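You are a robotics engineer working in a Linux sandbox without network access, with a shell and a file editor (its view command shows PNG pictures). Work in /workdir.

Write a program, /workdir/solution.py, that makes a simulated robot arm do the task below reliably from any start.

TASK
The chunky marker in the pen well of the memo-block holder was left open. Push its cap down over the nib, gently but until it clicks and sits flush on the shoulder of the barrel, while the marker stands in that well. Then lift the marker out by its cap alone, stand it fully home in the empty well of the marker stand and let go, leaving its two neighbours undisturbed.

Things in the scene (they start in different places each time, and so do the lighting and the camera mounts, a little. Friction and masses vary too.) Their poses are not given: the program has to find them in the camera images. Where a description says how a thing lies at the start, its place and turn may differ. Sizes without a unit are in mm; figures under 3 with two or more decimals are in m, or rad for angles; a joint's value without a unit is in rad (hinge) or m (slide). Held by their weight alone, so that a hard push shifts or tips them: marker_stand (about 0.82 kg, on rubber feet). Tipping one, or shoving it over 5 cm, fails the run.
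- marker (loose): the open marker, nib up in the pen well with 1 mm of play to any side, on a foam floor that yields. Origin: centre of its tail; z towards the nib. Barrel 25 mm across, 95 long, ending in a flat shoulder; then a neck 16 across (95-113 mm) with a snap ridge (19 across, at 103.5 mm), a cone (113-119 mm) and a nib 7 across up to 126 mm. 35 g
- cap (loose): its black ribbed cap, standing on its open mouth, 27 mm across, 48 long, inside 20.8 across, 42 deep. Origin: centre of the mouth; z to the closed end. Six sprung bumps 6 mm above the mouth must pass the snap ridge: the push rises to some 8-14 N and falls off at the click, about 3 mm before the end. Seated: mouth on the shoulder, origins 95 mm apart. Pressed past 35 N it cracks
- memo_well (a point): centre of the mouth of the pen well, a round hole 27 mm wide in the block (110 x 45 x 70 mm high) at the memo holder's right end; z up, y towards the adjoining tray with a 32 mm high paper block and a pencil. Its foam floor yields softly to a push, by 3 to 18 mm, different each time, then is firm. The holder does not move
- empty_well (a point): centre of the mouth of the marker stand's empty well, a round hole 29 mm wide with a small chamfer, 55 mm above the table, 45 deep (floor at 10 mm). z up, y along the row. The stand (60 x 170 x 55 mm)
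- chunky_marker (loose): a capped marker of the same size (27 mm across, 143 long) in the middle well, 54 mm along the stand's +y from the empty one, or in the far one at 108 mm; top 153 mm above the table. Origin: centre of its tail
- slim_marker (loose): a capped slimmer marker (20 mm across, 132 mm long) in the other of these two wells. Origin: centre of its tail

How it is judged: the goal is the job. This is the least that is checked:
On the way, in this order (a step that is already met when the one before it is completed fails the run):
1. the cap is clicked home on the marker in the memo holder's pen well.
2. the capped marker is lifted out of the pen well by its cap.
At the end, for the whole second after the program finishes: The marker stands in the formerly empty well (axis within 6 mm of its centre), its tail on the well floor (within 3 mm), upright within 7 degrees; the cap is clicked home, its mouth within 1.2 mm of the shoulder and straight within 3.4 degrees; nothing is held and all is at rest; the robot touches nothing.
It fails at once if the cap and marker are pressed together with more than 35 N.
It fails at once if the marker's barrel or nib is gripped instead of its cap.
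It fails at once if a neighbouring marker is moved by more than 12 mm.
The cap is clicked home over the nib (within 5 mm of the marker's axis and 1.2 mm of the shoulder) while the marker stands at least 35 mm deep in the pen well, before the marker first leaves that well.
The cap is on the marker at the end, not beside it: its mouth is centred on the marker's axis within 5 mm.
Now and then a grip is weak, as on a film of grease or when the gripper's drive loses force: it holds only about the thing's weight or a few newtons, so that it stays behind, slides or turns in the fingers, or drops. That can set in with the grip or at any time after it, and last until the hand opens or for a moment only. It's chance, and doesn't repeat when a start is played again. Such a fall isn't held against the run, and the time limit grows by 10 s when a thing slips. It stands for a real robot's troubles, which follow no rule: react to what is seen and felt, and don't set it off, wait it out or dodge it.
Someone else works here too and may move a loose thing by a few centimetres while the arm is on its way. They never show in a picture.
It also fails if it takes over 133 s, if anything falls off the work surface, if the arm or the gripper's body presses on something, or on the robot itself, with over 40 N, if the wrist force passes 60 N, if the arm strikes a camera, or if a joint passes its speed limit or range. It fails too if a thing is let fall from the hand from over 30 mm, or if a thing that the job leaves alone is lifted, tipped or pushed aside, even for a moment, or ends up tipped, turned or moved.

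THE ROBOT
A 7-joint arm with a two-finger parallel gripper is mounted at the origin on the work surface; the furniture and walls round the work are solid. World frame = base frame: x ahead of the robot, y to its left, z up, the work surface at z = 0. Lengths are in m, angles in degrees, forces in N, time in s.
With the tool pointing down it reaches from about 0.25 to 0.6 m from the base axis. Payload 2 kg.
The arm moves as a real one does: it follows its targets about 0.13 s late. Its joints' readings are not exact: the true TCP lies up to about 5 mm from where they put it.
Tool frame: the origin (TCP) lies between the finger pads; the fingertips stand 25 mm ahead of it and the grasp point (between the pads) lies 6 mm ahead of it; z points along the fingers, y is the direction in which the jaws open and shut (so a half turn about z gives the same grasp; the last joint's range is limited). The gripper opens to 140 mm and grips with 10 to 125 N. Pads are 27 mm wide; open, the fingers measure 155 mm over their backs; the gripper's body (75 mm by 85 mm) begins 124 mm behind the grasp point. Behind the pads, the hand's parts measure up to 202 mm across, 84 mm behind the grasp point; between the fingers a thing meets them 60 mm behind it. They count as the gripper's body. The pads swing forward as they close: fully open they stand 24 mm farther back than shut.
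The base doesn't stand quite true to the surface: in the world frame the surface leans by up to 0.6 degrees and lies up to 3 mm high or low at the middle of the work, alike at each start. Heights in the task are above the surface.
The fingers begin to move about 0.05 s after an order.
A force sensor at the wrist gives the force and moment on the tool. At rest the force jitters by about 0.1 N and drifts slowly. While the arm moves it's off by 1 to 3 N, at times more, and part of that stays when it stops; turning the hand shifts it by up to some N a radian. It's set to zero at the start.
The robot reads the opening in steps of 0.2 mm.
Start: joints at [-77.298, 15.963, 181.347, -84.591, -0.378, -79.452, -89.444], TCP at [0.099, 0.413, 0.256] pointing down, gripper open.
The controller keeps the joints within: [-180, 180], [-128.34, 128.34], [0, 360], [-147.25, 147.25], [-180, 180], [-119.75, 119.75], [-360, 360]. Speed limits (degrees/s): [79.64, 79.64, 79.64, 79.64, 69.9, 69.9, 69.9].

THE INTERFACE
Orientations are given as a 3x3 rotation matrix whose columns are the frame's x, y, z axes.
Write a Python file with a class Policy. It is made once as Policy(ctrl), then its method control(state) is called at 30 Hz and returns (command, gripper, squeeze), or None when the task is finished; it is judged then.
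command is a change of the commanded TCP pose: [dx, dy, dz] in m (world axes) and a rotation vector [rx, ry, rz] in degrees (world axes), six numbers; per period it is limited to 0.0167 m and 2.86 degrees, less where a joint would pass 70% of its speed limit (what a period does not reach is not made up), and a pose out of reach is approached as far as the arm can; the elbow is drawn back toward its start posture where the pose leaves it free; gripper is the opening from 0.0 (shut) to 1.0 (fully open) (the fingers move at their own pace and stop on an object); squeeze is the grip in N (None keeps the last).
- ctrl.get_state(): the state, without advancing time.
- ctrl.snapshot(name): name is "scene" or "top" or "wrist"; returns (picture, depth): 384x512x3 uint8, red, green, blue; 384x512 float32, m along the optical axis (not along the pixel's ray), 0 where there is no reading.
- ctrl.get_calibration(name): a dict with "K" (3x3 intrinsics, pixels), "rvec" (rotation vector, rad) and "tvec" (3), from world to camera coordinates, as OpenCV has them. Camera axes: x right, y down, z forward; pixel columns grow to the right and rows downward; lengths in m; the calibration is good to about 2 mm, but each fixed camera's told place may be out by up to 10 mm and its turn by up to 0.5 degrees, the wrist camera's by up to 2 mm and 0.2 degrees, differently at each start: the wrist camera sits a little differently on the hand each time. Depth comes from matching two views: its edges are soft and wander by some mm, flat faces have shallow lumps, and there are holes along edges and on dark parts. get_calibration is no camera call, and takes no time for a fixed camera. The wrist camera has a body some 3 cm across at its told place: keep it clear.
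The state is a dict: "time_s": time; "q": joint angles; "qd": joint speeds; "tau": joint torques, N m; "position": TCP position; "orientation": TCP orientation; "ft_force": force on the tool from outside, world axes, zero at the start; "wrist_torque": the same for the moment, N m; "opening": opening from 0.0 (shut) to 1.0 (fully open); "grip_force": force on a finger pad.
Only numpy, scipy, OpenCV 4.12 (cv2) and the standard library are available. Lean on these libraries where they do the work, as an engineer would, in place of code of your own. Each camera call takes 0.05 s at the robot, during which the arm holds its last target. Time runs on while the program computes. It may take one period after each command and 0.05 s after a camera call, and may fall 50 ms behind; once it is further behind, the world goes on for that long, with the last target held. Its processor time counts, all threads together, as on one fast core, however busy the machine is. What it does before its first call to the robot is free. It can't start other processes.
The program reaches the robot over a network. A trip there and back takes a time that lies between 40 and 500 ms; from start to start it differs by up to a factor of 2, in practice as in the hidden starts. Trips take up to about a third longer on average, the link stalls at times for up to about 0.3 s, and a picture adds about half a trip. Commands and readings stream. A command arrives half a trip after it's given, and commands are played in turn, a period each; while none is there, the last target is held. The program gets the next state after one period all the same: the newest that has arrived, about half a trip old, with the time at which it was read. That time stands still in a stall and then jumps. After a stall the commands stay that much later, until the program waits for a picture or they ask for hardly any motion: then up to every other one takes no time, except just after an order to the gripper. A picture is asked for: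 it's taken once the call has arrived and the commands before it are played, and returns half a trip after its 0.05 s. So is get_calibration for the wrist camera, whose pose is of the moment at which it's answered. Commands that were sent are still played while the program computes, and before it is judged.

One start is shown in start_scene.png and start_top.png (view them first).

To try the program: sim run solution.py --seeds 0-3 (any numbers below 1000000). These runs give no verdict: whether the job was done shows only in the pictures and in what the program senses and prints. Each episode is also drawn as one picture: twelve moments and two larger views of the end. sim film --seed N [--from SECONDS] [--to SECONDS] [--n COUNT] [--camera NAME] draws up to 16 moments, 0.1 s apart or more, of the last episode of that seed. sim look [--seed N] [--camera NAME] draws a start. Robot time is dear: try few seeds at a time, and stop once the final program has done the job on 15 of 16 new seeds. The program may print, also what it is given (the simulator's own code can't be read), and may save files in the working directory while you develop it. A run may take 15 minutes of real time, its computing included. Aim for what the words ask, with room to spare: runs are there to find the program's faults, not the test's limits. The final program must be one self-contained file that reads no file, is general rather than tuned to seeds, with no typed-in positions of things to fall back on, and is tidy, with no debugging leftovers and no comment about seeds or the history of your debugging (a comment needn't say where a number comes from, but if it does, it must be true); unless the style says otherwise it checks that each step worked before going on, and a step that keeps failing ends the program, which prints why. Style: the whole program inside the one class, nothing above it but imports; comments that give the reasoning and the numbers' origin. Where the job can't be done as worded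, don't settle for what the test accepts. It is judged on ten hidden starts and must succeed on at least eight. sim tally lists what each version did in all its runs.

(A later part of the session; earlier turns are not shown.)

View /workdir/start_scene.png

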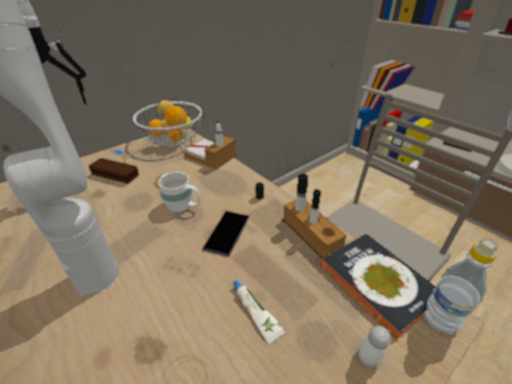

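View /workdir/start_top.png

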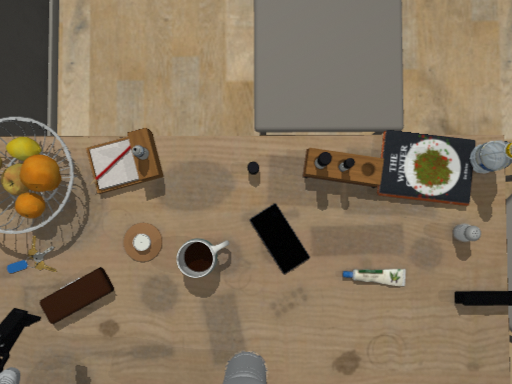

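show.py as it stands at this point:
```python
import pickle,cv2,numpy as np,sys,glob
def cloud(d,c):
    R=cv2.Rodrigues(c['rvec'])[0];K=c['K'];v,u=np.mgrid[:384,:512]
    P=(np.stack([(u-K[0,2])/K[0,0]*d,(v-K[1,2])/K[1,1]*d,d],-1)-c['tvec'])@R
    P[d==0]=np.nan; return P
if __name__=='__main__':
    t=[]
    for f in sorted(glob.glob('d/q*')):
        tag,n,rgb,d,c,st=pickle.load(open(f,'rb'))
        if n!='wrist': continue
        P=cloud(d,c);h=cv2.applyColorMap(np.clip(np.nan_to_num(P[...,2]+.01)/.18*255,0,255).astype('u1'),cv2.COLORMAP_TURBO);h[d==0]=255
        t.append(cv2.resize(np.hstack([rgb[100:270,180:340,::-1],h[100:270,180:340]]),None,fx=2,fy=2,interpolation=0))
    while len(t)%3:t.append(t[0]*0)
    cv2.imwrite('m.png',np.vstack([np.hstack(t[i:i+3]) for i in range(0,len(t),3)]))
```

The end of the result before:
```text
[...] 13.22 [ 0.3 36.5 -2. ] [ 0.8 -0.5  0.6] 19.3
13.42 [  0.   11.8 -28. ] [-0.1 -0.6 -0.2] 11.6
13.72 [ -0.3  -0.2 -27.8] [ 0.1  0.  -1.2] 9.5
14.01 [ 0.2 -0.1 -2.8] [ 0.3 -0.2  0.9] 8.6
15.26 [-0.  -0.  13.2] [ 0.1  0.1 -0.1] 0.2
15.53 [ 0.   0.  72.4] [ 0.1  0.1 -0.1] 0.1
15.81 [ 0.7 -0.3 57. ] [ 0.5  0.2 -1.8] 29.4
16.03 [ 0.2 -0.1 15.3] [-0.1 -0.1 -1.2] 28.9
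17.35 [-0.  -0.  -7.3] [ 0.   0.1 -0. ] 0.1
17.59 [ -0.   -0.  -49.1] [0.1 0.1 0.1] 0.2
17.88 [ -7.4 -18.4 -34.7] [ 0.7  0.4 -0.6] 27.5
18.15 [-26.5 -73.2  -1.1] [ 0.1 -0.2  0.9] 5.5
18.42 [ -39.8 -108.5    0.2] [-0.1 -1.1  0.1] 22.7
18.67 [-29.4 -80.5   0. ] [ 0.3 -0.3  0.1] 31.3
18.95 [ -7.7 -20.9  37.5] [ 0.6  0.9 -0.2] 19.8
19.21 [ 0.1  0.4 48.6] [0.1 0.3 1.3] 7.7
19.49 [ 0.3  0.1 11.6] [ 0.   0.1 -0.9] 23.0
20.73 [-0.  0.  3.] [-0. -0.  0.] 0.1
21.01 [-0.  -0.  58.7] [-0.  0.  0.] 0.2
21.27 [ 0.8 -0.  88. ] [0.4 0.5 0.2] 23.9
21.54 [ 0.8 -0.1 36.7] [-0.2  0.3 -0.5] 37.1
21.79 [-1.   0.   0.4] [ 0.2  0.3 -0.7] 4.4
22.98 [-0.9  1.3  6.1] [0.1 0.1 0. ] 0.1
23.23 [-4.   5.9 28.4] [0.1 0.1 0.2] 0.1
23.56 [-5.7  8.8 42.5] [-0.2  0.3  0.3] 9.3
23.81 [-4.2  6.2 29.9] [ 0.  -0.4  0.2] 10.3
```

```bash
cd /workdir; cat > an2.py <<'E'
from show import *
np.set_printoptions(precision=1,suppress=True,linewidth=200)
for f in ('d/q02.pkl','d/q13.pkl'):
    try: tag,n,rgb,d,c,st=pickle.load(open(f,'rb'))
    except: continue
    if n!='wrist': tag,n,rgb,d,c,st=pickle.load(open('d/q12.pkl','rb'))
    T=(cloud(d,c)-st['position'])@st['orientation']*1e3
    T=T[(T[...,2]<30)&(T[...,2]>-125)]
    print(tag,st['opening']*140)
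    for z in range(25,-125,-10):
        q=T[(T[:,2]<z)&(T[:,2]>=z-10)]
        if len(q)>10: print(z,np.percentile(q[:,0],[2,98]),np.percentile(abs(q[:,1]),[2,99]))
E
python3 an2.py
cat > solution.py <<'E'
import cv2
import numpy as np
from scipy.spatial.transform import Rotation


class Policy:
    DT = 1 / 30
    CAP_D, CAP_L = 0.027, 0.048
    BARREL_D, BARREL_L, NIB_L, CAPPED_L = 0.025, 0.095, 0.126, 0.143
    BLOCK_H, BLOCK_SIZE = 0.070, (0.045, 0.110)
    STAND_H, STAND_SIZE = 0.055, (0.060, 0.170)
    WELL_D, WELL_DEPTH, WELL_PITCH = 0.029, 0.045, 0.054
    FOAM = 0.018
    TALLEST = 0.153
    TIP = 0.025
    STROKE = 0.140
    BITE = 0.032
    JAWS = 0.056
    SQUEEZE = 50.0
    UP = np.array([0.0, 0.0, 1.0])

    class Failed(Exception):
        pass

    class Slipped(Exception):
        pass

    def __init__(self, ctrl):
        self.ctrl = ctrl
        self.state = ctrl.get_state()
        self.p = np.array(self.state["position"])
        self.R = np.array(self.state["orientation"])
        self.jaws = self.STROKE
        self.tare = np.zeros(3)
        self.stale = 0
        self.script = self.job()

    def control(self, state):
        self.stale = self.stale + 1 if state["time_s"] == self.state["time_s"] else 0
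        self.state = state
        try:
            return next(self.script), self.jaws / self.STROKE, self.SQUEEZE
        except StopIteration:
            self.say("done")
        except self.Failed as why:
            self.say(f"giving up: {why}")
        return None

    def say(self, text):
        print(f"{self.state['time_s']:6.1f} s  {text}")

    # ---- motion
    @property
    def tcp(self):
        return np.array(self.state["position"])

    @property
    def force(self):
        return self.state["ft_force"] - self.tare

    @property
    def gap(self):
        return self.state["opening"] * self.STROKE

    @staticmethod
    def down(x):
        x = np.array([x[0], x[1], 0.0]) / np.hypot(x[0], x[1])
        return np.column_stack([x, [x[1], -x[0], 0.0], [0.0, 0.0, -1.0]])

    def step(self, p, R=None):
        R = self.R if R is None else R
        turn = Rotation.from_matrix(R @ self.R.T).as_rotvec(degrees=True)
        command = np.r_[p - self.p, turn]
        self.p, self.R = np.array(p), R
        return command

    def wait(self, seconds):
        for _ in range(round(seconds / self.DT)):
            yield np.zeros(6)

    def glide(self, p, R=None, speed=0.25):
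        p0, R0 = self.p, self.R
        shift = np.array(p) - p0
        turn = Rotation.from_matrix((R0 if R is None else R) @ R0.T).as_rotvec()
        length = np.linalg.norm(shift)
        seconds = max(np.pi / 2 * length / speed, np.pi / 2 * np.linalg.norm(turn) / 0.7,
                      np.pi * np.sqrt(length / 2 / 0.8))
        n = int(seconds / self.DT) + 1
        for a in (1 - np.cos(np.pi * np.arange(1, n + 1) / n)) / 2:
            yield self.step(p0 + a * shift, Rotation.from_rotvec(a * turn).as_matrix() @ R0)

    def settle(self):
        still = 0
        for _ in range(120):
            yield np.zeros(6)
            if self.stale:
                continue
            still = still + 1 if np.abs(self.state["qd"]).max() < 1.0 else 0
            if still >= 20 or (still >= 2 and np.linalg.norm(self.tcp - self.p) < 0.0005):
                return

    def go(self, p, R=None, speed=0.25):
        R = self.R if R is None else R
        for _ in range(3):
            yield from self.glide(p, R, speed)
            yield from self.settle()
            askew = Rotation.from_matrix(self.state["orientation"] @ R.T).magnitude()
            if np.linalg.norm(self.tcp - p) < 0.0015 and askew < 0.005:
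                return
            self.say(f"short {self.tcp-p} {askew}")
            self.p, self.R = self.tcp, np.array(self.state["orientation"])
        raise self.Failed(f"the arm does not reach {np.round(p, 3)}")

    def travel(self, p, R, height):
        if self.p[2] < height - 0.002:
            yield from self.glide([*self.p[:2], height])
        if p[2] < height - 0.002:
            yield from self.glide([*p[:2], height], R)
        yield from self.go(p, R)

    def set_jaws(self, width):
        self.jaws = width
        gaps = []
        for _ in range(120):
            yield np.zeros(6)
            if self.stale:
                continue
            gaps.append(self.gap)
            gripping = width == 0 and self.state["grip_force"] > 2
            if len(gaps) > 5 and np.ptp(gaps[-5:]) < 0.0005 and (gripping or abs(self.gap - width) < 0.003):
                return

    def zero_force(self):
        readings = []
        for _ in range(6):
            yield np.zeros(6)
            readings.append(self.state["ft_force"])
        self.tare = np.mean(readings, axis=0)

    def comply(self, xy, z):
        side = self.force[:2]
        side = side * max(0.0, 1 - 0.5 / max(np.linalg.norm(side), 1e-6))
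        drift = 1.0 * (xy - self.tcp[:2]) + 0.0007 * side
        return self.step(np.r_[self.p[:2] + np.clip(drift, -0.005, 0.005) * self.DT, z])

    def lower(self, xy, z_end, limit, speed):
        for _ in range(round(15 / self.DT)):
            push, z = max(self.force[2], 0.0), self.tcp[2]
            self.trace.append((z, push))
            if push >= limit:
                return True
            if z <= z_end + 0.0005:
                return False
            if self.stale > 2:
                yield np.zeros(6)
                continue
            v = np.interp(push, [2, 6, 15], [speed, min(speed, 0.003), 0.0015])
            lead = max(0.003, 0.5 * v) + push / 3000
            floor = max(z - lead, z_end - push / 1500 - 0.0003)
            yield self.comply(xy, min(self.p[2], max(self.p[2] - v * self.DT, floor)))
        raise self.Failed("the hand neither goes down nor meets anything")

    def unload(self, xy):
        for _ in range(round(8 / self.DT)):
            if self.force[2] < 1.0:
                break
            v = np.interp(self.force[2], [2, 10], [0.004, 0.008])
            yield self.comply(xy, self.p[2] + (v * self.DT if self.stale <= 2 else 0))
        yield from self.settle()

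    # ---- vision
    @staticmethod
    def pose_of(calibration):
        R = cv2.Rodrigues(np.array(calibration["rvec"], float))[0].T
        return R, -R @ np.ravel(calibration["tvec"])

    def look(self, name="wrist"):
        rgb, depth = self.ctrl.snapshot(name)
        self.state = self.ctrl.get_state()
        if name == "wrist":
            K, R, eye = self.mount
            R, eye = self.state["orientation"] @ R, self.tcp + self.state["orientation"] @ eye
        else:
            calibration = self.ctrl.get_calibration(name)
            K, (R, eye) = calibration["K"], self.pose_of(calibration)
        return self.view_of(rgb, depth, K, R, eye)

    @staticmethod
    def view_of(rgb, depth, K, R, eye):
        v, u = np.indices(depth.shape, dtype=np.float32)
        rays = np.dstack([u, v, np.ones_like(u)]) @ (R @ np.linalg.inv(K)).T.astype(np.float32)
        xyz = eye.astype(np.float32) + rays * np.where(depth > 0, depth, np.nan)[..., None]
        return dict(rgb=rgb, value=rgb.max(axis=2), xyz=xyz, z=xyz[..., 2], rays=rays, eye=eye, K=K, R=R)

    @staticmethod
    def on_level(view, mask, z):
        rays = view["rays"][mask]
        return view["eye"][:2] + rays[:, :2] * ((z - view["eye"][2]) / rays[:, 2:])

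    @staticmethod
    def around(view, xy, radius):
        return np.hypot(view["xyz"][..., 0] - xy[0], view["xyz"][..., 1] - xy[1]) < radius

    @staticmethod
    def morph(mask, operation, size):
        kernel = cv2.getStructuringElement(cv2.MORPH_ELLIPSE, (int(size) | 1,) * 2)
        return cv2.morphologyEx(mask.astype(np.uint8), operation, kernel) > 0

    @staticmethod
    def blobs(mask, least, most=np.inf):
        _, labels, stats, _ = cv2.connectedComponentsWithStats(mask.astype(np.uint8), connectivity=4)
        return [labels == i for i, area in enumerate(stats[:, cv2.CC_STAT_AREA]) if i and least <= area <= most]

    @staticmethod
    def outline(xy):
        centre, (w, h), angle = cv2.minAreaRect(xy.astype(np.float32))
        angle = np.radians(angle + (90 if h > w else 0))
        return np.array(centre), np.array([np.cos(angle), np.sin(angle)]), np.sort([w, h])

    def find_slab(self, view, height, size, name):
        level = np.abs(view["z"] - self.table - height) < 0.012
        mask = self.morph(self.morph(self.morph(level, cv2.MORPH_CLOSE, 3), cv2.MORPH_OPEN, 5), cv2.MORPH_CLOSE, 7)
        found = []
        for blob in self.blobs(mask, 150):
            centre, axis, sides = self.outline(self.on_level(view, blob, self.table + height))
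            if 0.2 < np.linalg.norm(centre) < 0.62:
                found.append((np.abs(sides - size).sum(), centre, axis))
        misfit, centre, axis = min(found, key=lambda f: f[0], default=(np.inf, None, None))
        if misfit > 0.045:
            raise self.Failed(f"the {name} is not to be seen")
        return centre, axis

    def survey(self):
        view = self.look("top")
        self.table = float(np.median(view["z"][(np.abs(view["z"]) < 0.025) & self.around(view, (0, 0), 0.6)]))
        self.block, _ = self.find_slab(view, self.BLOCK_H, self.BLOCK_SIZE, "memo holder")
        self.stand, row = self.find_slab(view, self.STAND_H, self.STAND_SIZE, "marker stand")
        ends = [np.sum(self.around(view, self.stand + s * self.WELL_PITCH * row, 0.02)
                       & (view["z"] > self.table + self.STAND_H + 0.02)) for s in (1, -1)]
        self.row = row if ends[0] > ends[1] else -row
        self.well = self.stand - self.WELL_PITCH * self.row
        self.relief = view["xyz"][np.isfinite(view["z"])] - self.table * self.UP
        return view

    def cap_candidates(self, view):
        height = view["z"] - self.table
        dark = view["value"] < 0.5 * np.median(view["value"][np.abs(height) < 0.01])
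        found = []
        for blob in self.blobs(self.morph(dark & ~(height < 0.016) & ~(height > 0.075), cv2.MORPH_OPEN, 3), 20, 400):
            centre, _, sides = self.outline(self.on_level(view, blob, self.table + 0.04))
            if 0.2 < np.linalg.norm(centre) < 0.62 and np.linalg.norm(centre - self.well) > 0.025:
                blind = np.mean(np.isnan(height[blob]))
                found.append((np.abs(sides - self.CAP_D).sum() + 0.015 * blind, centre))
        return [centre for misfit, centre in sorted(found, key=lambda f: f[0]) if misfit < 0.05]

    def flat_top(self, view, xy, z):
        scale = view["K"][0, 0] / (view["eye"][2] - z)
        level = (np.abs(view["z"] - z) < 0.004) & self.around(view, xy, 0.024)
        level = self.morph(self.morph(level, cv2.MORPH_CLOSE, 5), cv2.MORPH_OPEN, 0.014 * scale)
        if not level.any():
            return None
        z = np.nanmedian(view["z"][level])
        return np.r_[self.on_level(view, level, z).mean(axis=0), z]

    def find_cap(self, view, xy, radius, low, high):
        mask = (view["z"] > low) & (view["z"] < high) & self.around(view, xy, radius + 0.03)
        found = []
        for blob in self.blobs(self.morph(self.morph(mask, cv2.MORPH_CLOSE, 3), cv2.MORPH_OPEN, 7), 60):
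            z = np.nanpercentile(view["z"][blob], 70)
            centre, _, sides = self.outline(self.on_level(view, blob & (view["z"] > z - 0.005), z))
            if np.abs(sides - self.CAP_D).max() < 0.009 and np.linalg.norm(centre - xy) < radius \
                    and np.median(view["value"][blob]) < 130:
                found.append((np.linalg.norm(centre - xy), centre, z))
        return self.flat_top(view, *min(found, key=lambda f: f[0])[1:]) if found else None

    def cap_in_hand(self, view):
        core = self.around(view, self.tcp, 0.007) & (np.abs(view["z"] - self.tcp[2] - 0.01) < 0.04)
        if self.gap < 0.018 or core.sum() < 40:
            return None
        top = self.flat_top(view, self.tcp, np.percentile(view["z"][core], 60))
        return None if top is None else top - self.tcp

    def find_nib(self, view):
        near = self.around(view, self.block, 0.045)
        block = np.median(view["z"][near & (np.abs(view["z"] - self.BLOCK_H) < 0.01)])
        marker = near & (view["z"] > block + 0.06) & (view["z"] < block + 0.092)
        blobs = self.blobs(self.morph(marker, cv2.MORPH_OPEN, 3), 30)
        if not blobs:
            return None
        marker = max(blobs, key=np.sum)
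        z = np.percentile(view["z"][marker], 90)
        peak = self.on_level(view, marker & (view["z"] > z - 0.006), z).mean(axis=0)
        close = marker & self.around(view, peak, 0.006)
        darkest, lightest = np.percentile(view["value"][close], [3, 90])
        dot = close & (view["value"] < (darkest + lightest) / 2)
        xy = self.on_level(view, dot, z).mean(axis=0) if lightest > 1.4 * darkest else peak
        self.say(f"peak {peak*1e3} dot {xy*1e3} z {z*1e3:.1f} block {block*1e3:.1f} {darkest} {lightest}")
        return np.r_[xy, z], block

    def find_well(self, view):
        near = self.around(view, self.well, 0.05)
        top = near & (np.abs(view["z"] - self.STAND_H) < 0.01)
        if top.sum() < 200:
            return None
        z = np.median(view["z"][top])
        found = []
        for blob in self.blobs(self.morph(~(view["z"] > z - 0.008), cv2.MORPH_OPEN, 5), 80, 2000):
            xy = self.on_level(view, blob, z)
            centre, _, sides = self.outline(xy)
            if np.abs(sides - self.WELL_D).max() < 0.008 and np.linalg.norm(centre - self.well) < 0.05:
                found.append(np.r_[xy.mean(axis=0), z])
        return found[0] if found else None

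    # ---- steps
    def clearance(self, points, p, R):
        q = np.abs((points - p) @ R[:, :2])
        ahead = (points - p) @ R[:, 2]
        parts = [(0.014, self.JAWS / 2 + 0.014, self.TIP), (0.020, self.JAWS / 2 + 0.048, -0.015), (0.040, 0.045, -0.115)]
        return min(np.max([q[:, 0] - x, q[:, 1] - y, ahead - z], axis=0).min(initial=1.0) for x, y, z in parts)

    def grasp(self, top, view):
        tcp = top + (self.TIP - self.BITE) * self.UP
        near = self.around(view, top, 0.13) & ~self.around(view, top, 0.022) & (view["z"] < self.p[2] - 0.035) & (view["z"] > 0.008)
        points = view["xyz"][self.morph(near, cv2.MORPH_OPEN, 3)][::3]
        turns = np.radians(sorted(range(-90, 91, 10), key=abs))
        poses = [Rotation.from_rotvec(a * self.UP).as_matrix() @ self.down(self.row) for a in turns]
        room = [min(self.clearance(points, tcp, R), 0.02) for R in poses]
        R = poses[int(np.argmax(room))]
        self.say(f"room {max(room):.3f} turn {np.degrees(turns[np.argmax(room)]):.0f}")
        yield from self.glide([*top[:2], self.p[2]], R)
        yield from self.go(top + 0.045 * self.UP)
        seen = self.find_cap(self.look(), top[:2], 0.008, top[2] - 0.012, top[2] + 0.008)
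        if seen is None:
            raise self.Slipped("the cap is no longer where it was")
        yield from self.go(seen + (self.TIP - self.BITE) * self.UP, speed=0.1)
        yield from self.set_jaws(0.0)
        self.held = self.cap_in_hand(self.look())
        if self.held is None:
            raise self.Slipped("the jaws have closed on nothing")
        self.say(f"held {self.held*1e3} gap {self.gap*1e3:.1f}")

    def job(self):
        calibration = self.ctrl.get_calibration("wrist")
        R, eye = self.pose_of(calibration)
        self.mount = calibration["K"], self.R.T @ R, self.R.T @ (eye - self.p)
        self.trace = []
        guess = self.cap_candidates(self.survey())[0]
        R = self.down(self.row)
        self.jaws = self.JAWS
        yield from self.travel(np.r_[guess + 0.06 * self.row, 0.21], R, 0.21)
        view = self.look()
        top = self.find_cap(view, guess, 0.1, 0.036, 0.062)
        yield from self.grasp(top, view)
        yield from self.go(self.p + 0.02 * self.UP)
        self.say(f"{self.cap_in_hand(self.look())*1e3}")
        yield from self.travel(np.r_[self.block + 0.04 * self.row, 0.21], R, 0.21)
        view = self.look()
        nib, block = self.find_nib(view)
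        held = self.cap_in_hand(view)
        self.say(f"{held*1e3}")
        xy = nib[:2] - held[:2]
        z_nib = nib[2] + self.CAP_L - held[2]
        z_seat = z_nib - (self.NIB_L - self.BARREL_L)
        yield from self.go(np.r_[xy, z_nib + 0.006])
        yield from self.zero_force()
        yield from self.lower(xy, z_seat + 0.010, 3, 0.015)
        for stage in range(5):
            firm = yield from self.lower(xy, self.tcp[2] - 0.008, 20, 0.007)
            self.say(f"{(self.tcp[2]-z_seat)*1e3:.1f} {self.force} {self.cap_in_hand(self.look())*1e3}")
            if firm:
                break
        yield from self.unload(xy)
        self.say(f"unloaded {(self.tcp[2]-z_seat)*1e3:.1f} {self.force} {self.cap_in_hand(self.look())*1e3}")
        yield from self.go(np.r_[xy, z_seat + 0.07], speed=0.06)
        view = self.look()
        held = self.cap_in_hand(view)
        side = R[:2, 1] * (1 if R[:2, 1] @ self.stand < 0 else -1)
        z = self.p[2] + 0.02
        yield from self.glide(np.r_[self.stand + self.WELL_PITCH * self.row + 0.07 * side, z])
        yield from self.go(np.r_[self.well + 0.055 * side + 0.015 * self.row, z])
        view = self.look()
        well = self.find_well(view)
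        held = self.cap_in_hand(view)
        self.say(f"well {well*1e3} held {held*1e3}")
        xy = well[:2] - held[:2]
        z_mouth = well[2] + self.CAPPED_L - held[2]
        yield from self.glide(np.r_[xy, z])
        yield from self.go(np.r_[xy, z_mouth + 0.006])
        self.look()
        yield from self.zero_force()
        r = yield from self.lower(xy, z_mouth - 0.008, 3, 0.007)
        self.say(f"{r} {(self.tcp[2]-z_mouth)*1e3:.1f} {self.force}")
        r = yield from self.lower(xy, z_mouth - 0.038, 3, 0.015)
        r = yield from self.lower(xy, z_mouth - 0.05, 3, 0.005)
        self.say(f"{r} {(self.tcp[2]-z_mouth)*1e3:.1f} {self.force}")
        yield from self.unload(xy)
        yield from self.set_jaws(self.JAWS)
        yield from self.go(self.p + 0.07 * self.UP)
        self.say(f"{(self.find_cap(self.look(), well[:2], 0.02, well[2]+0.085, well[2]+0.12)-well)*1e3}")
E
cat > devtail.py <<'E'

import pickle, os, traceback
np.set_printoptions(precision=1, suppress=True)
Base = Policy
class Policy(Base):
    def __init__(s, ctrl):
        s.dir = 'd/r%03d' % len([f for f in os.listdir('d') if f.startswith('r')]); os.mkdir(s.dir); print(s.dir)
        s.n = 0; s.logf = open(s.dir + '/log', 'wb')
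        super().__init__(ctrl)
    def view_of(s, *a):
        pickle.dump((a, s.state), open(f'{s.dir}/{s.n:02d}.pkl', 'wb')); s.n += 1
        return Base.view_of(*a)
    def control(s, st):
        pickle.dump((st, s.p, s.tare), s.logf); s.logf.flush()
        try: return super().control(st)
        except Exception: print(traceback.format_exc()); return None
E
cat > run.sh <<'E'
cat solution.py devtail.py > dev.py; sim run dev.py --seeds $1
E
time sh run.sh 1
```

```text
nib 56.088
25 [-12.2  71.1] [ 26.5 219.3]
15 [-13.  36.] [ 26.3 142.2]
5 [-13.1  27.3] [26.1 65.8]
-5 [-13.2  24.4] [ 26.  107.4]
-15 [-13.3  21.2] [ 26.2 106.7]
-25 [-15.5  17.9] [26.1 88.7]
-35 [-16.9  12.9] [26.  87.1]
-45 [-17.7  10.2] [25.8 91. ]
-55 [-12.3   7.1] [25.8 63.6]
-65 [-12.1   9.1] [23.4 79. ]
-75 [-12.2   7.1] [21.3 80.8]
-85 [-12.1   4.6] [19.8 80.3]
-95 [-12.6   3. ] [19.1 96.6]
-105 [-15.6   0.4] [17.1 81.4]
-115 [-16.9  -0.1] [16. 89.]
over 25.307999999999996
25 [-13.3 100.8] [  0.4 208.6]
15 [-13.5  20.4] [  0.8 207.5]
5 [-13.4  45.7] [  0.5 161.8]
-5 [-12.6  10.7] [ 0.3 38.8]
-15 [-14.3  14.1] [ 10.8 111.1]
-25 [-16.4  48.2] [ 10.6 171.3]
-35 [-17.9  10.2] [ 10.7 124.7]
-45 [-17.8   3.3] [11.8 69.6]
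-55 [-11.9   8. ] [11.6 61.1]
-65 [-11.9   4.8] [10.7 66.3]
-75 [-12.1   3.3] [10.3 75.6]
-85 [-11.9   2.5] [10.  90.8]
-95 [-12.7   1. ] [11.7 96.7]
-105 [-15.9   0.3] [11.5 88.8]
-115 [-17.1   7. ] [12.  81.8]
seed 1: ran (2.24 s)
  peaks (forces smoothed over 0.04 s; joint_speed as a share of its limit): {'wrist_N': 0.01, 'joint_speed': 0.0}
  printed:
    d/r000
       0.8 s  giving up: the memo holder is not to be seen
1 run

real	0m4.157s
user	0m0.030s
sys	0m0.015s
```

```bash
cd /workdir; cat > off.py <<'E'
import pickle,cv2,numpy as np,glob,sys
from solution import Policy
np.set_printoptions(precision=1,suppress=True,linewidth=200)
def load(r,i):
    a,st=pickle.load(open(f'd/r{r:03d}/{i:02d}.pkl','rb')); return Policy.view_of(*a),st
def pol(st):
    p=Policy.__new__(Policy);p.state=st;p.p=st['position'];p.R=st['orientation'];return p
def log(r):
    f=open(f'd/r{r:03d}/log','rb');o=[]
    while 1:
        try:o.append(pickle.load(f))
        except EOFError:return o
def hm(v,lo=-.01,hi=.17):
    h=cv2.applyColorMap(np.clip(np.nan_to_num(v['z']-lo)/(hi-lo)*255,0,255).astype('u1'),cv2.COLORMAP_TURBO);h[np.isnan(v['z'])]=255;return h
def sheet(r,ids=None,out='m.png',box=(110,270,180,340),k=2):
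    t=[]
    for i in ids or range(1,len(glob.glob(f'd/r{r:03d}/*.pkl'))):
        v,st=load(r,i);z=st['position'][2];a,b,c,d=box
        im=cv2.resize(np.hstack([v['rgb'][a:b,c:d,::-1],hm(v,max(z-.25,-.01),z+.04)[a:b,c:d]]),None,fx=k,fy=k,interpolation=0)
        cv2.putText(im,f"{i} t={st['time_s']:.1f}",(3,14),0,.5,(0,0,255));t.append(im)
    while len(t)%3:t.append(t[0]*0)
    cv2.imwrite(out,np.vstack([np.hstack(t[i:i+3]) for i in range(0,len(t),3)]))
E
python3 - <<'E'
from off import *
v,st=load(0,0);p=pol(st)
p.table=t=np.median(v["z"][(np.abs(v["z"]) < 0.025) & p.around(v, (0, 0), 0.6)]);print(t)
level=abs(v['z']-t-.07)<.012
m=p.morph(p.morph(p.morph(level,3,3),2,5),3,7)
cv2.imwrite('m.png',cv2.resize(np.vstack([hm(v)[120:260],np.dstack([level*255,m*255,m*255]).astype('u1')[120:260]]),None,fx=3,fy=3,interpolation=0))
E
```

View /workdir/m.png

```text
-0.006088376
```

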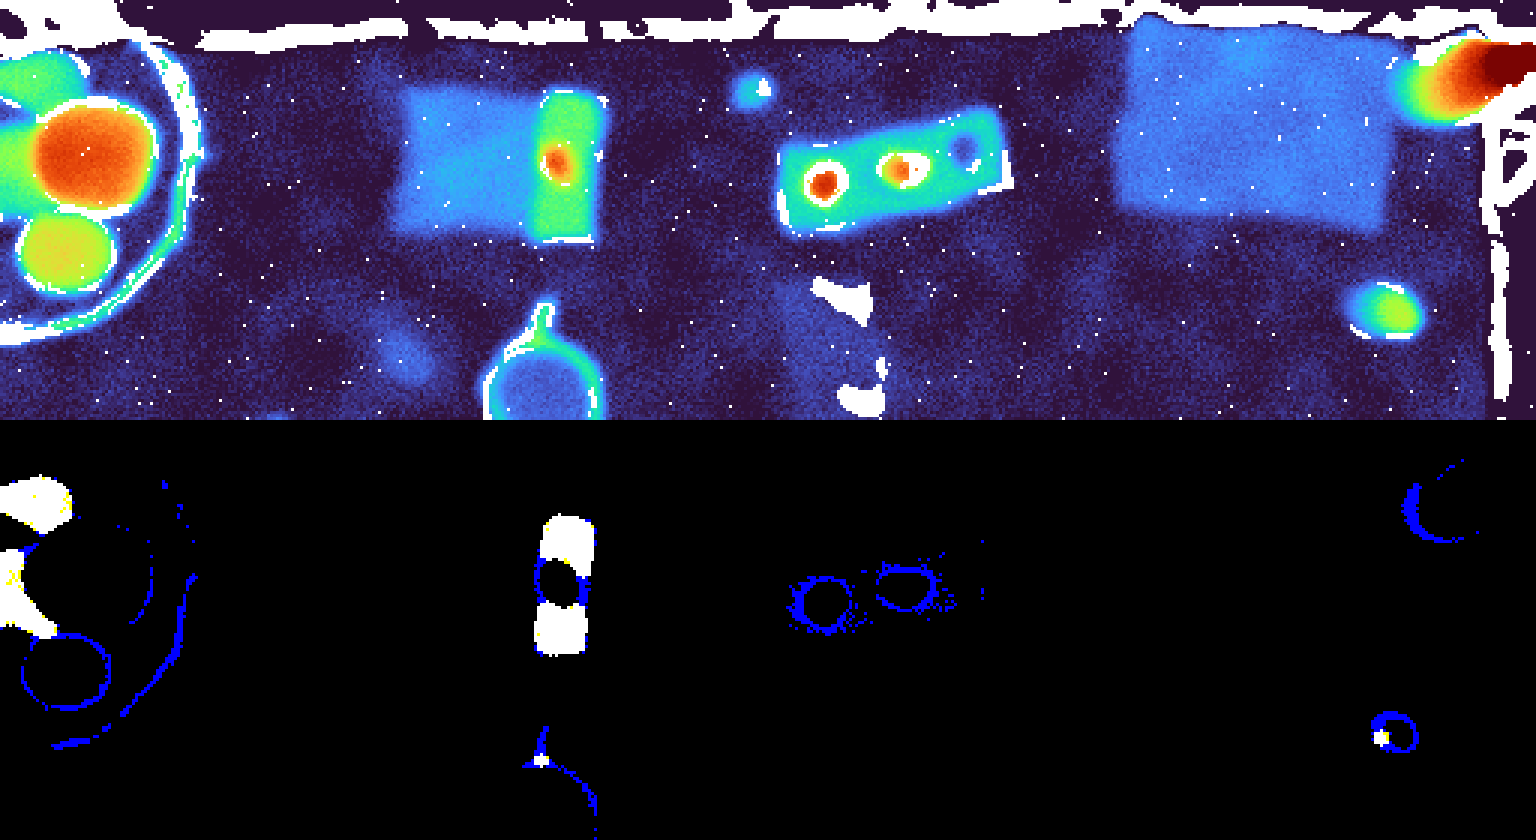

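```bash
cd /workdir; python3 - <<'E'
s=open('solution.py').read()
a=s.index("    def find_slab");b=s.index("    def flat_top")
s=s[:a]+'''    def heights(self, view):
        points = view["xyz"][::4, ::4][self.around(view, (0, 0), 0.65)[::4, ::4]].astype(float)
        design = np.c_[points[:, :2], np.ones(len(points))]
        plane = np.zeros(3)
        for band in (0.025, 0.010, 0.005, 0.004):
            flat = np.abs(points[:, 2] - design @ plane) < band
            plane = np.linalg.lstsq(design[flat], points[flat, 2], rcond=None)[0]
        return view["z"] - view["xyz"][..., :2] @ plane[:2] - plane[2]

    def find_slab(self, view, height, top, size, name):
        mask = self.morph(self.morph(height > top - 0.015, cv2.MORPH_CLOSE, 3), cv2.MORPH_OPEN, 3)
        found = []
        for blob in self.blobs(mask, 150):
            z = np.nanpercentile(view["z"][blob], 40)
            centre, axis, sides = self.outline(self.on_level(view, blob, z))
            if 0.2 < np.linalg.norm(centre) < 0.62:
                misfit = np.abs(sides - size).sum() + abs(np.nanpercentile(height[blob], 40) - top)
                found.append((misfit, centre, axis))
        misfit, centre, axis = min(found, key=lambda f: f[0], default=(np.inf, None, None))
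        self.say(f"{name} {misfit:.3f} {[round(f[0],3) for f in found]}")
        if misfit > 0.05:
            raise self.Failed(f"the {name} is not to be seen")
        return centre, axis

    def survey(self):
        view = self.look("top")
        height = self.heights(view)
        self.block, _ = self.find_slab(view, height, self.BLOCK_H, self.BLOCK_SIZE, "memo holder")
        self.stand, row = self.find_slab(view, height, self.STAND_H, self.STAND_SIZE, "marker stand")
        ends = [np.sum(self.around(view, self.stand + s * self.WELL_PITCH * row, 0.02)
                       & (np.abs(height - self.STAND_H + 0.02) < 0.028)) for s in (1, -1)]
        self.row = row if ends[0] < ends[1] else -row
        self.say(f"{ends}")
        self.well = self.stand - self.WELL_PITCH * self.row
        return view

    def cap_candidates(self, view):
        height = self.heights(view)
        dark = view["value"] < 0.5 * np.median(view["value"][np.abs(height) < 0.01])
        found = []
        for blob in self.blobs(self.morph(dark & ~(height < 0.016) & ~(height > 0.075), cv2.MORPH_OPEN, 3), 20, 400):
            centre, _, sides = self.outline(self.on_level(view, blob, 0.04))
            on_stand = np.abs(self.down(self.row)[:2, :2] @ (centre - self.stand)) < np.flip(self.STAND_SIZE) / 2
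            if 0.2 < np.linalg.norm(centre) < 0.62 and not on_stand.all():
                blind = np.mean(np.isnan(height[blob]))
                found.append((np.abs(sides - self.CAP_D).sum() + 0.015 * blind, centre))
        self.say(f"{[(round(a,3),b*1e3) for a,b in found]}")
        return [centre for misfit, centre in sorted(found, key=lambda f: f[0]) if misfit < 0.05]

'''+s[b:]
open('solution.py','w').write(s)
E
python3 - <<'E'
from off import *
v,st=load(0,0);p=pol(st);p.look=lambda n:v
print(p.cap_candidates(p.survey()),p.row)
o=pickle.load(open('d/s0.pkl','rb'));rgb,d,c=o['top'];v=p.view_of(rgb,d,c['K'],*p.pose_of(c))
print(p.cap_candidates(p.survey()),p.row)
E
time sh run.sh 1
```

```text
   0.8 s  memo holder 0.004 [np.float64(0.004), np.float64(0.07), np.float64(0.067), np.float64(0.093), np.float64(0.316), np.float64(0.525)]
   0.8 s  marker stand 0.008 [np.float64(0.076), np.float64(0.008), np.float64(0.114), np.float64(0.158), np.float64(0.087), np.float64(0.136), np.float64(0.096), np.float64(0.102), np.float64(0.406), np.float64(0.615)]
   0.8 s  [np.int64(27), np.int64(223)]
   0.8 s  [(np.float64(0.005), array([488.5, -17. ])), (np.float64(0.038), array([334.2, -83.3])), (np.float64(0.036), array([348.8, 482. ])), (np.float64(0.072), array([260.3, 141.2])), (np.float64(0.026), array([253.8, -94. ])), (np.float64(0.027), array([246.3, 147.6])), (np.float64(0.032), array([229. , -68.1])), (np.float64(0.041), array([124.2, 539.9])), (np.float64(0.041), array([117.1, 481.7])), (np.float64(0.045), array([  79.7, -596.7])), (np.float64(0.033), array([ 31.1, 546.6]))]
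[array([ 0.5, -0. ]), array([ 0.3, -0.1]), array([0.2, 0.1]), array([ 0.2, -0.1]), array([0. , 0.5]), array([0.3, 0.5]), array([ 0.3, -0.1]), array([0.1, 0.5]), array([0.1, 0.5]), array([ 0.1, -0.6])] [-0.2  1. ]
   0.8 s  memo holder 0.012 [np.float64(0.012), np.float64(0.015), np.float64(0.089), np.float64(0.31), np.float64(0.499)]
   0.8 s  marker stand 0.003 [np.float64(0.075), np.float64(0.003), np.float64(0.078), np.float64(0.15), np.float64(0.153), np.float64(0.118), np.float64(0.113), np.float64(0.4), np.float64(0.587)]
   0.8 s  [np.int64(89), np.int64(223)]
   0.8 s  [(np.float64(0.053), array([488.9, 202.9])), (np.float64(0.013), array([503.7, 156.3])), (np.float64(0.032), array([434. , 197.9])), (np.float64(0.024), array([ 402.1, -430.2])), (np.float64(0.05), array([336.3, -67.2])), (np.float64(0.064), array([308.3,  91.9])), (np.float64(0.034), array([320.4, -36.5])), (np.float64(0.023), array([288. ,  66.5])), (np.float64(0.045), array([279.2, -34.8])), (np.float64(0.023), array([247.7, -66.5])), (np.float64(0.041), array([137. , 472.7])), (np.float64(0.044), array([122.3, 551.4])), (np.float64(0.036), array([117. , 528.1])), (np.float64(0.038), array([ 96.6, 515.6])), (np.float64(0.036), array([ 41.1, 547.7]))]
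[array([0.5, 0.2]), array([ 0.2, -0.1]), array([0.3, 0.1]), array([ 0.4, -0.4]), array([0.4, 0.2]), array([ 0.3, -0. ]), array([0. , 0.5]), array([0.1, 0.5]), array([0.1, 0.5]), array([0.1, 0.5]), array([0.1, 0.6]), array([ 0.3, -0. ]), array([ 0.3, -0.1])] [0.1 1. ]
seed 1: ran (65.62 s, 0.05 s of it while the program computed)
  peaks (forces smoothed over 0.04 s; joint_speed as a share of its limit): {'wrist_N': 21.02, 'joint_speed': 0.7}
  printed:
    d/r001
       0.8 s  memo holder 0.004 [np.float64(0.004), np.float64(0.07), np.float64(0.067), np.float64(0.093), np.float64(0.316), np.float64(0.525)]
       0.8 s  marker stand 0.008 [np.float64(0.076), np.float64(0.008), np.float64(0.114), np.float64(0.158), np.float64(0.087), np.float64(0.136), np.float64(0.096), np.float64(0.102), np.float64(0.406), np.float64(0.615)]
       0.8 s  [np.int64(27), np.int64(223)]
       0.8 s  [(np.float64(0.005), array([488.5, -17. ])), (np.float64(0.038), array([334.2, -83.3])), (np.float64(0.036), array([348.8, 482. ])), (np.float64(0.072), array([260.3, 141.2])), (np.float64(0.026), array([253.8, -94. ])), (np.float64(0.027), array([246.3, 147.6])), (np.float64(0.032), array([229. , -68.1])), (np.float64(0.041), array([124.2, 539.9])), (np.float64(0.041), array([117.1, 481.7])), (np.float64(0.045), array([  79.7, -596.7])), (np.float64(0.033), array([ 31.1, 546.6]))]
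       8.2 s  short [-0.  0.  0.] 0.006000921815583061
       9.7 s  room 0.020 turn -50
      18.9 s  held [ 0.2 -0.8  6.8] gap 24.6
      20.4 s  [ 0.3 -1.2  6.8]
      27.9 s  peak [442.  109.5] dot [442.9 109.6] z 151.0 block 70.7 101.08 229.0
      27.9 s  [ 1.4 -0.7  6.8]
      34.2 s  2.8 [-0.4 -0.3  1.1] [ 1.  -0.   6.8]
      38.4 s  0.1 [-1.6 -1.  20.1] [ 1.  -0.3  6.9]
      41.1 s  unloaded 4.0 [ 0.2 -0.4 -0.5] [ 0.7 -0.6  6.8]
      50.4 s  well [ 443.3 -190.    58. ] held [ 1.1 -0.6  6.8]
      55.6 s  False -7.5 [-0.1  0.1  0. ]
      60.1 s  True -44.6 [-0.5  0.1  3.4]
      64.1 s  [ 0.1  1.4 98.4]
      64.1 s  done
seed 1 drawn, picture: /workdir/pics/film_5_1.png
1 run

real	1m48.265s
user	0m0.041s
sys	0m0.004s
```

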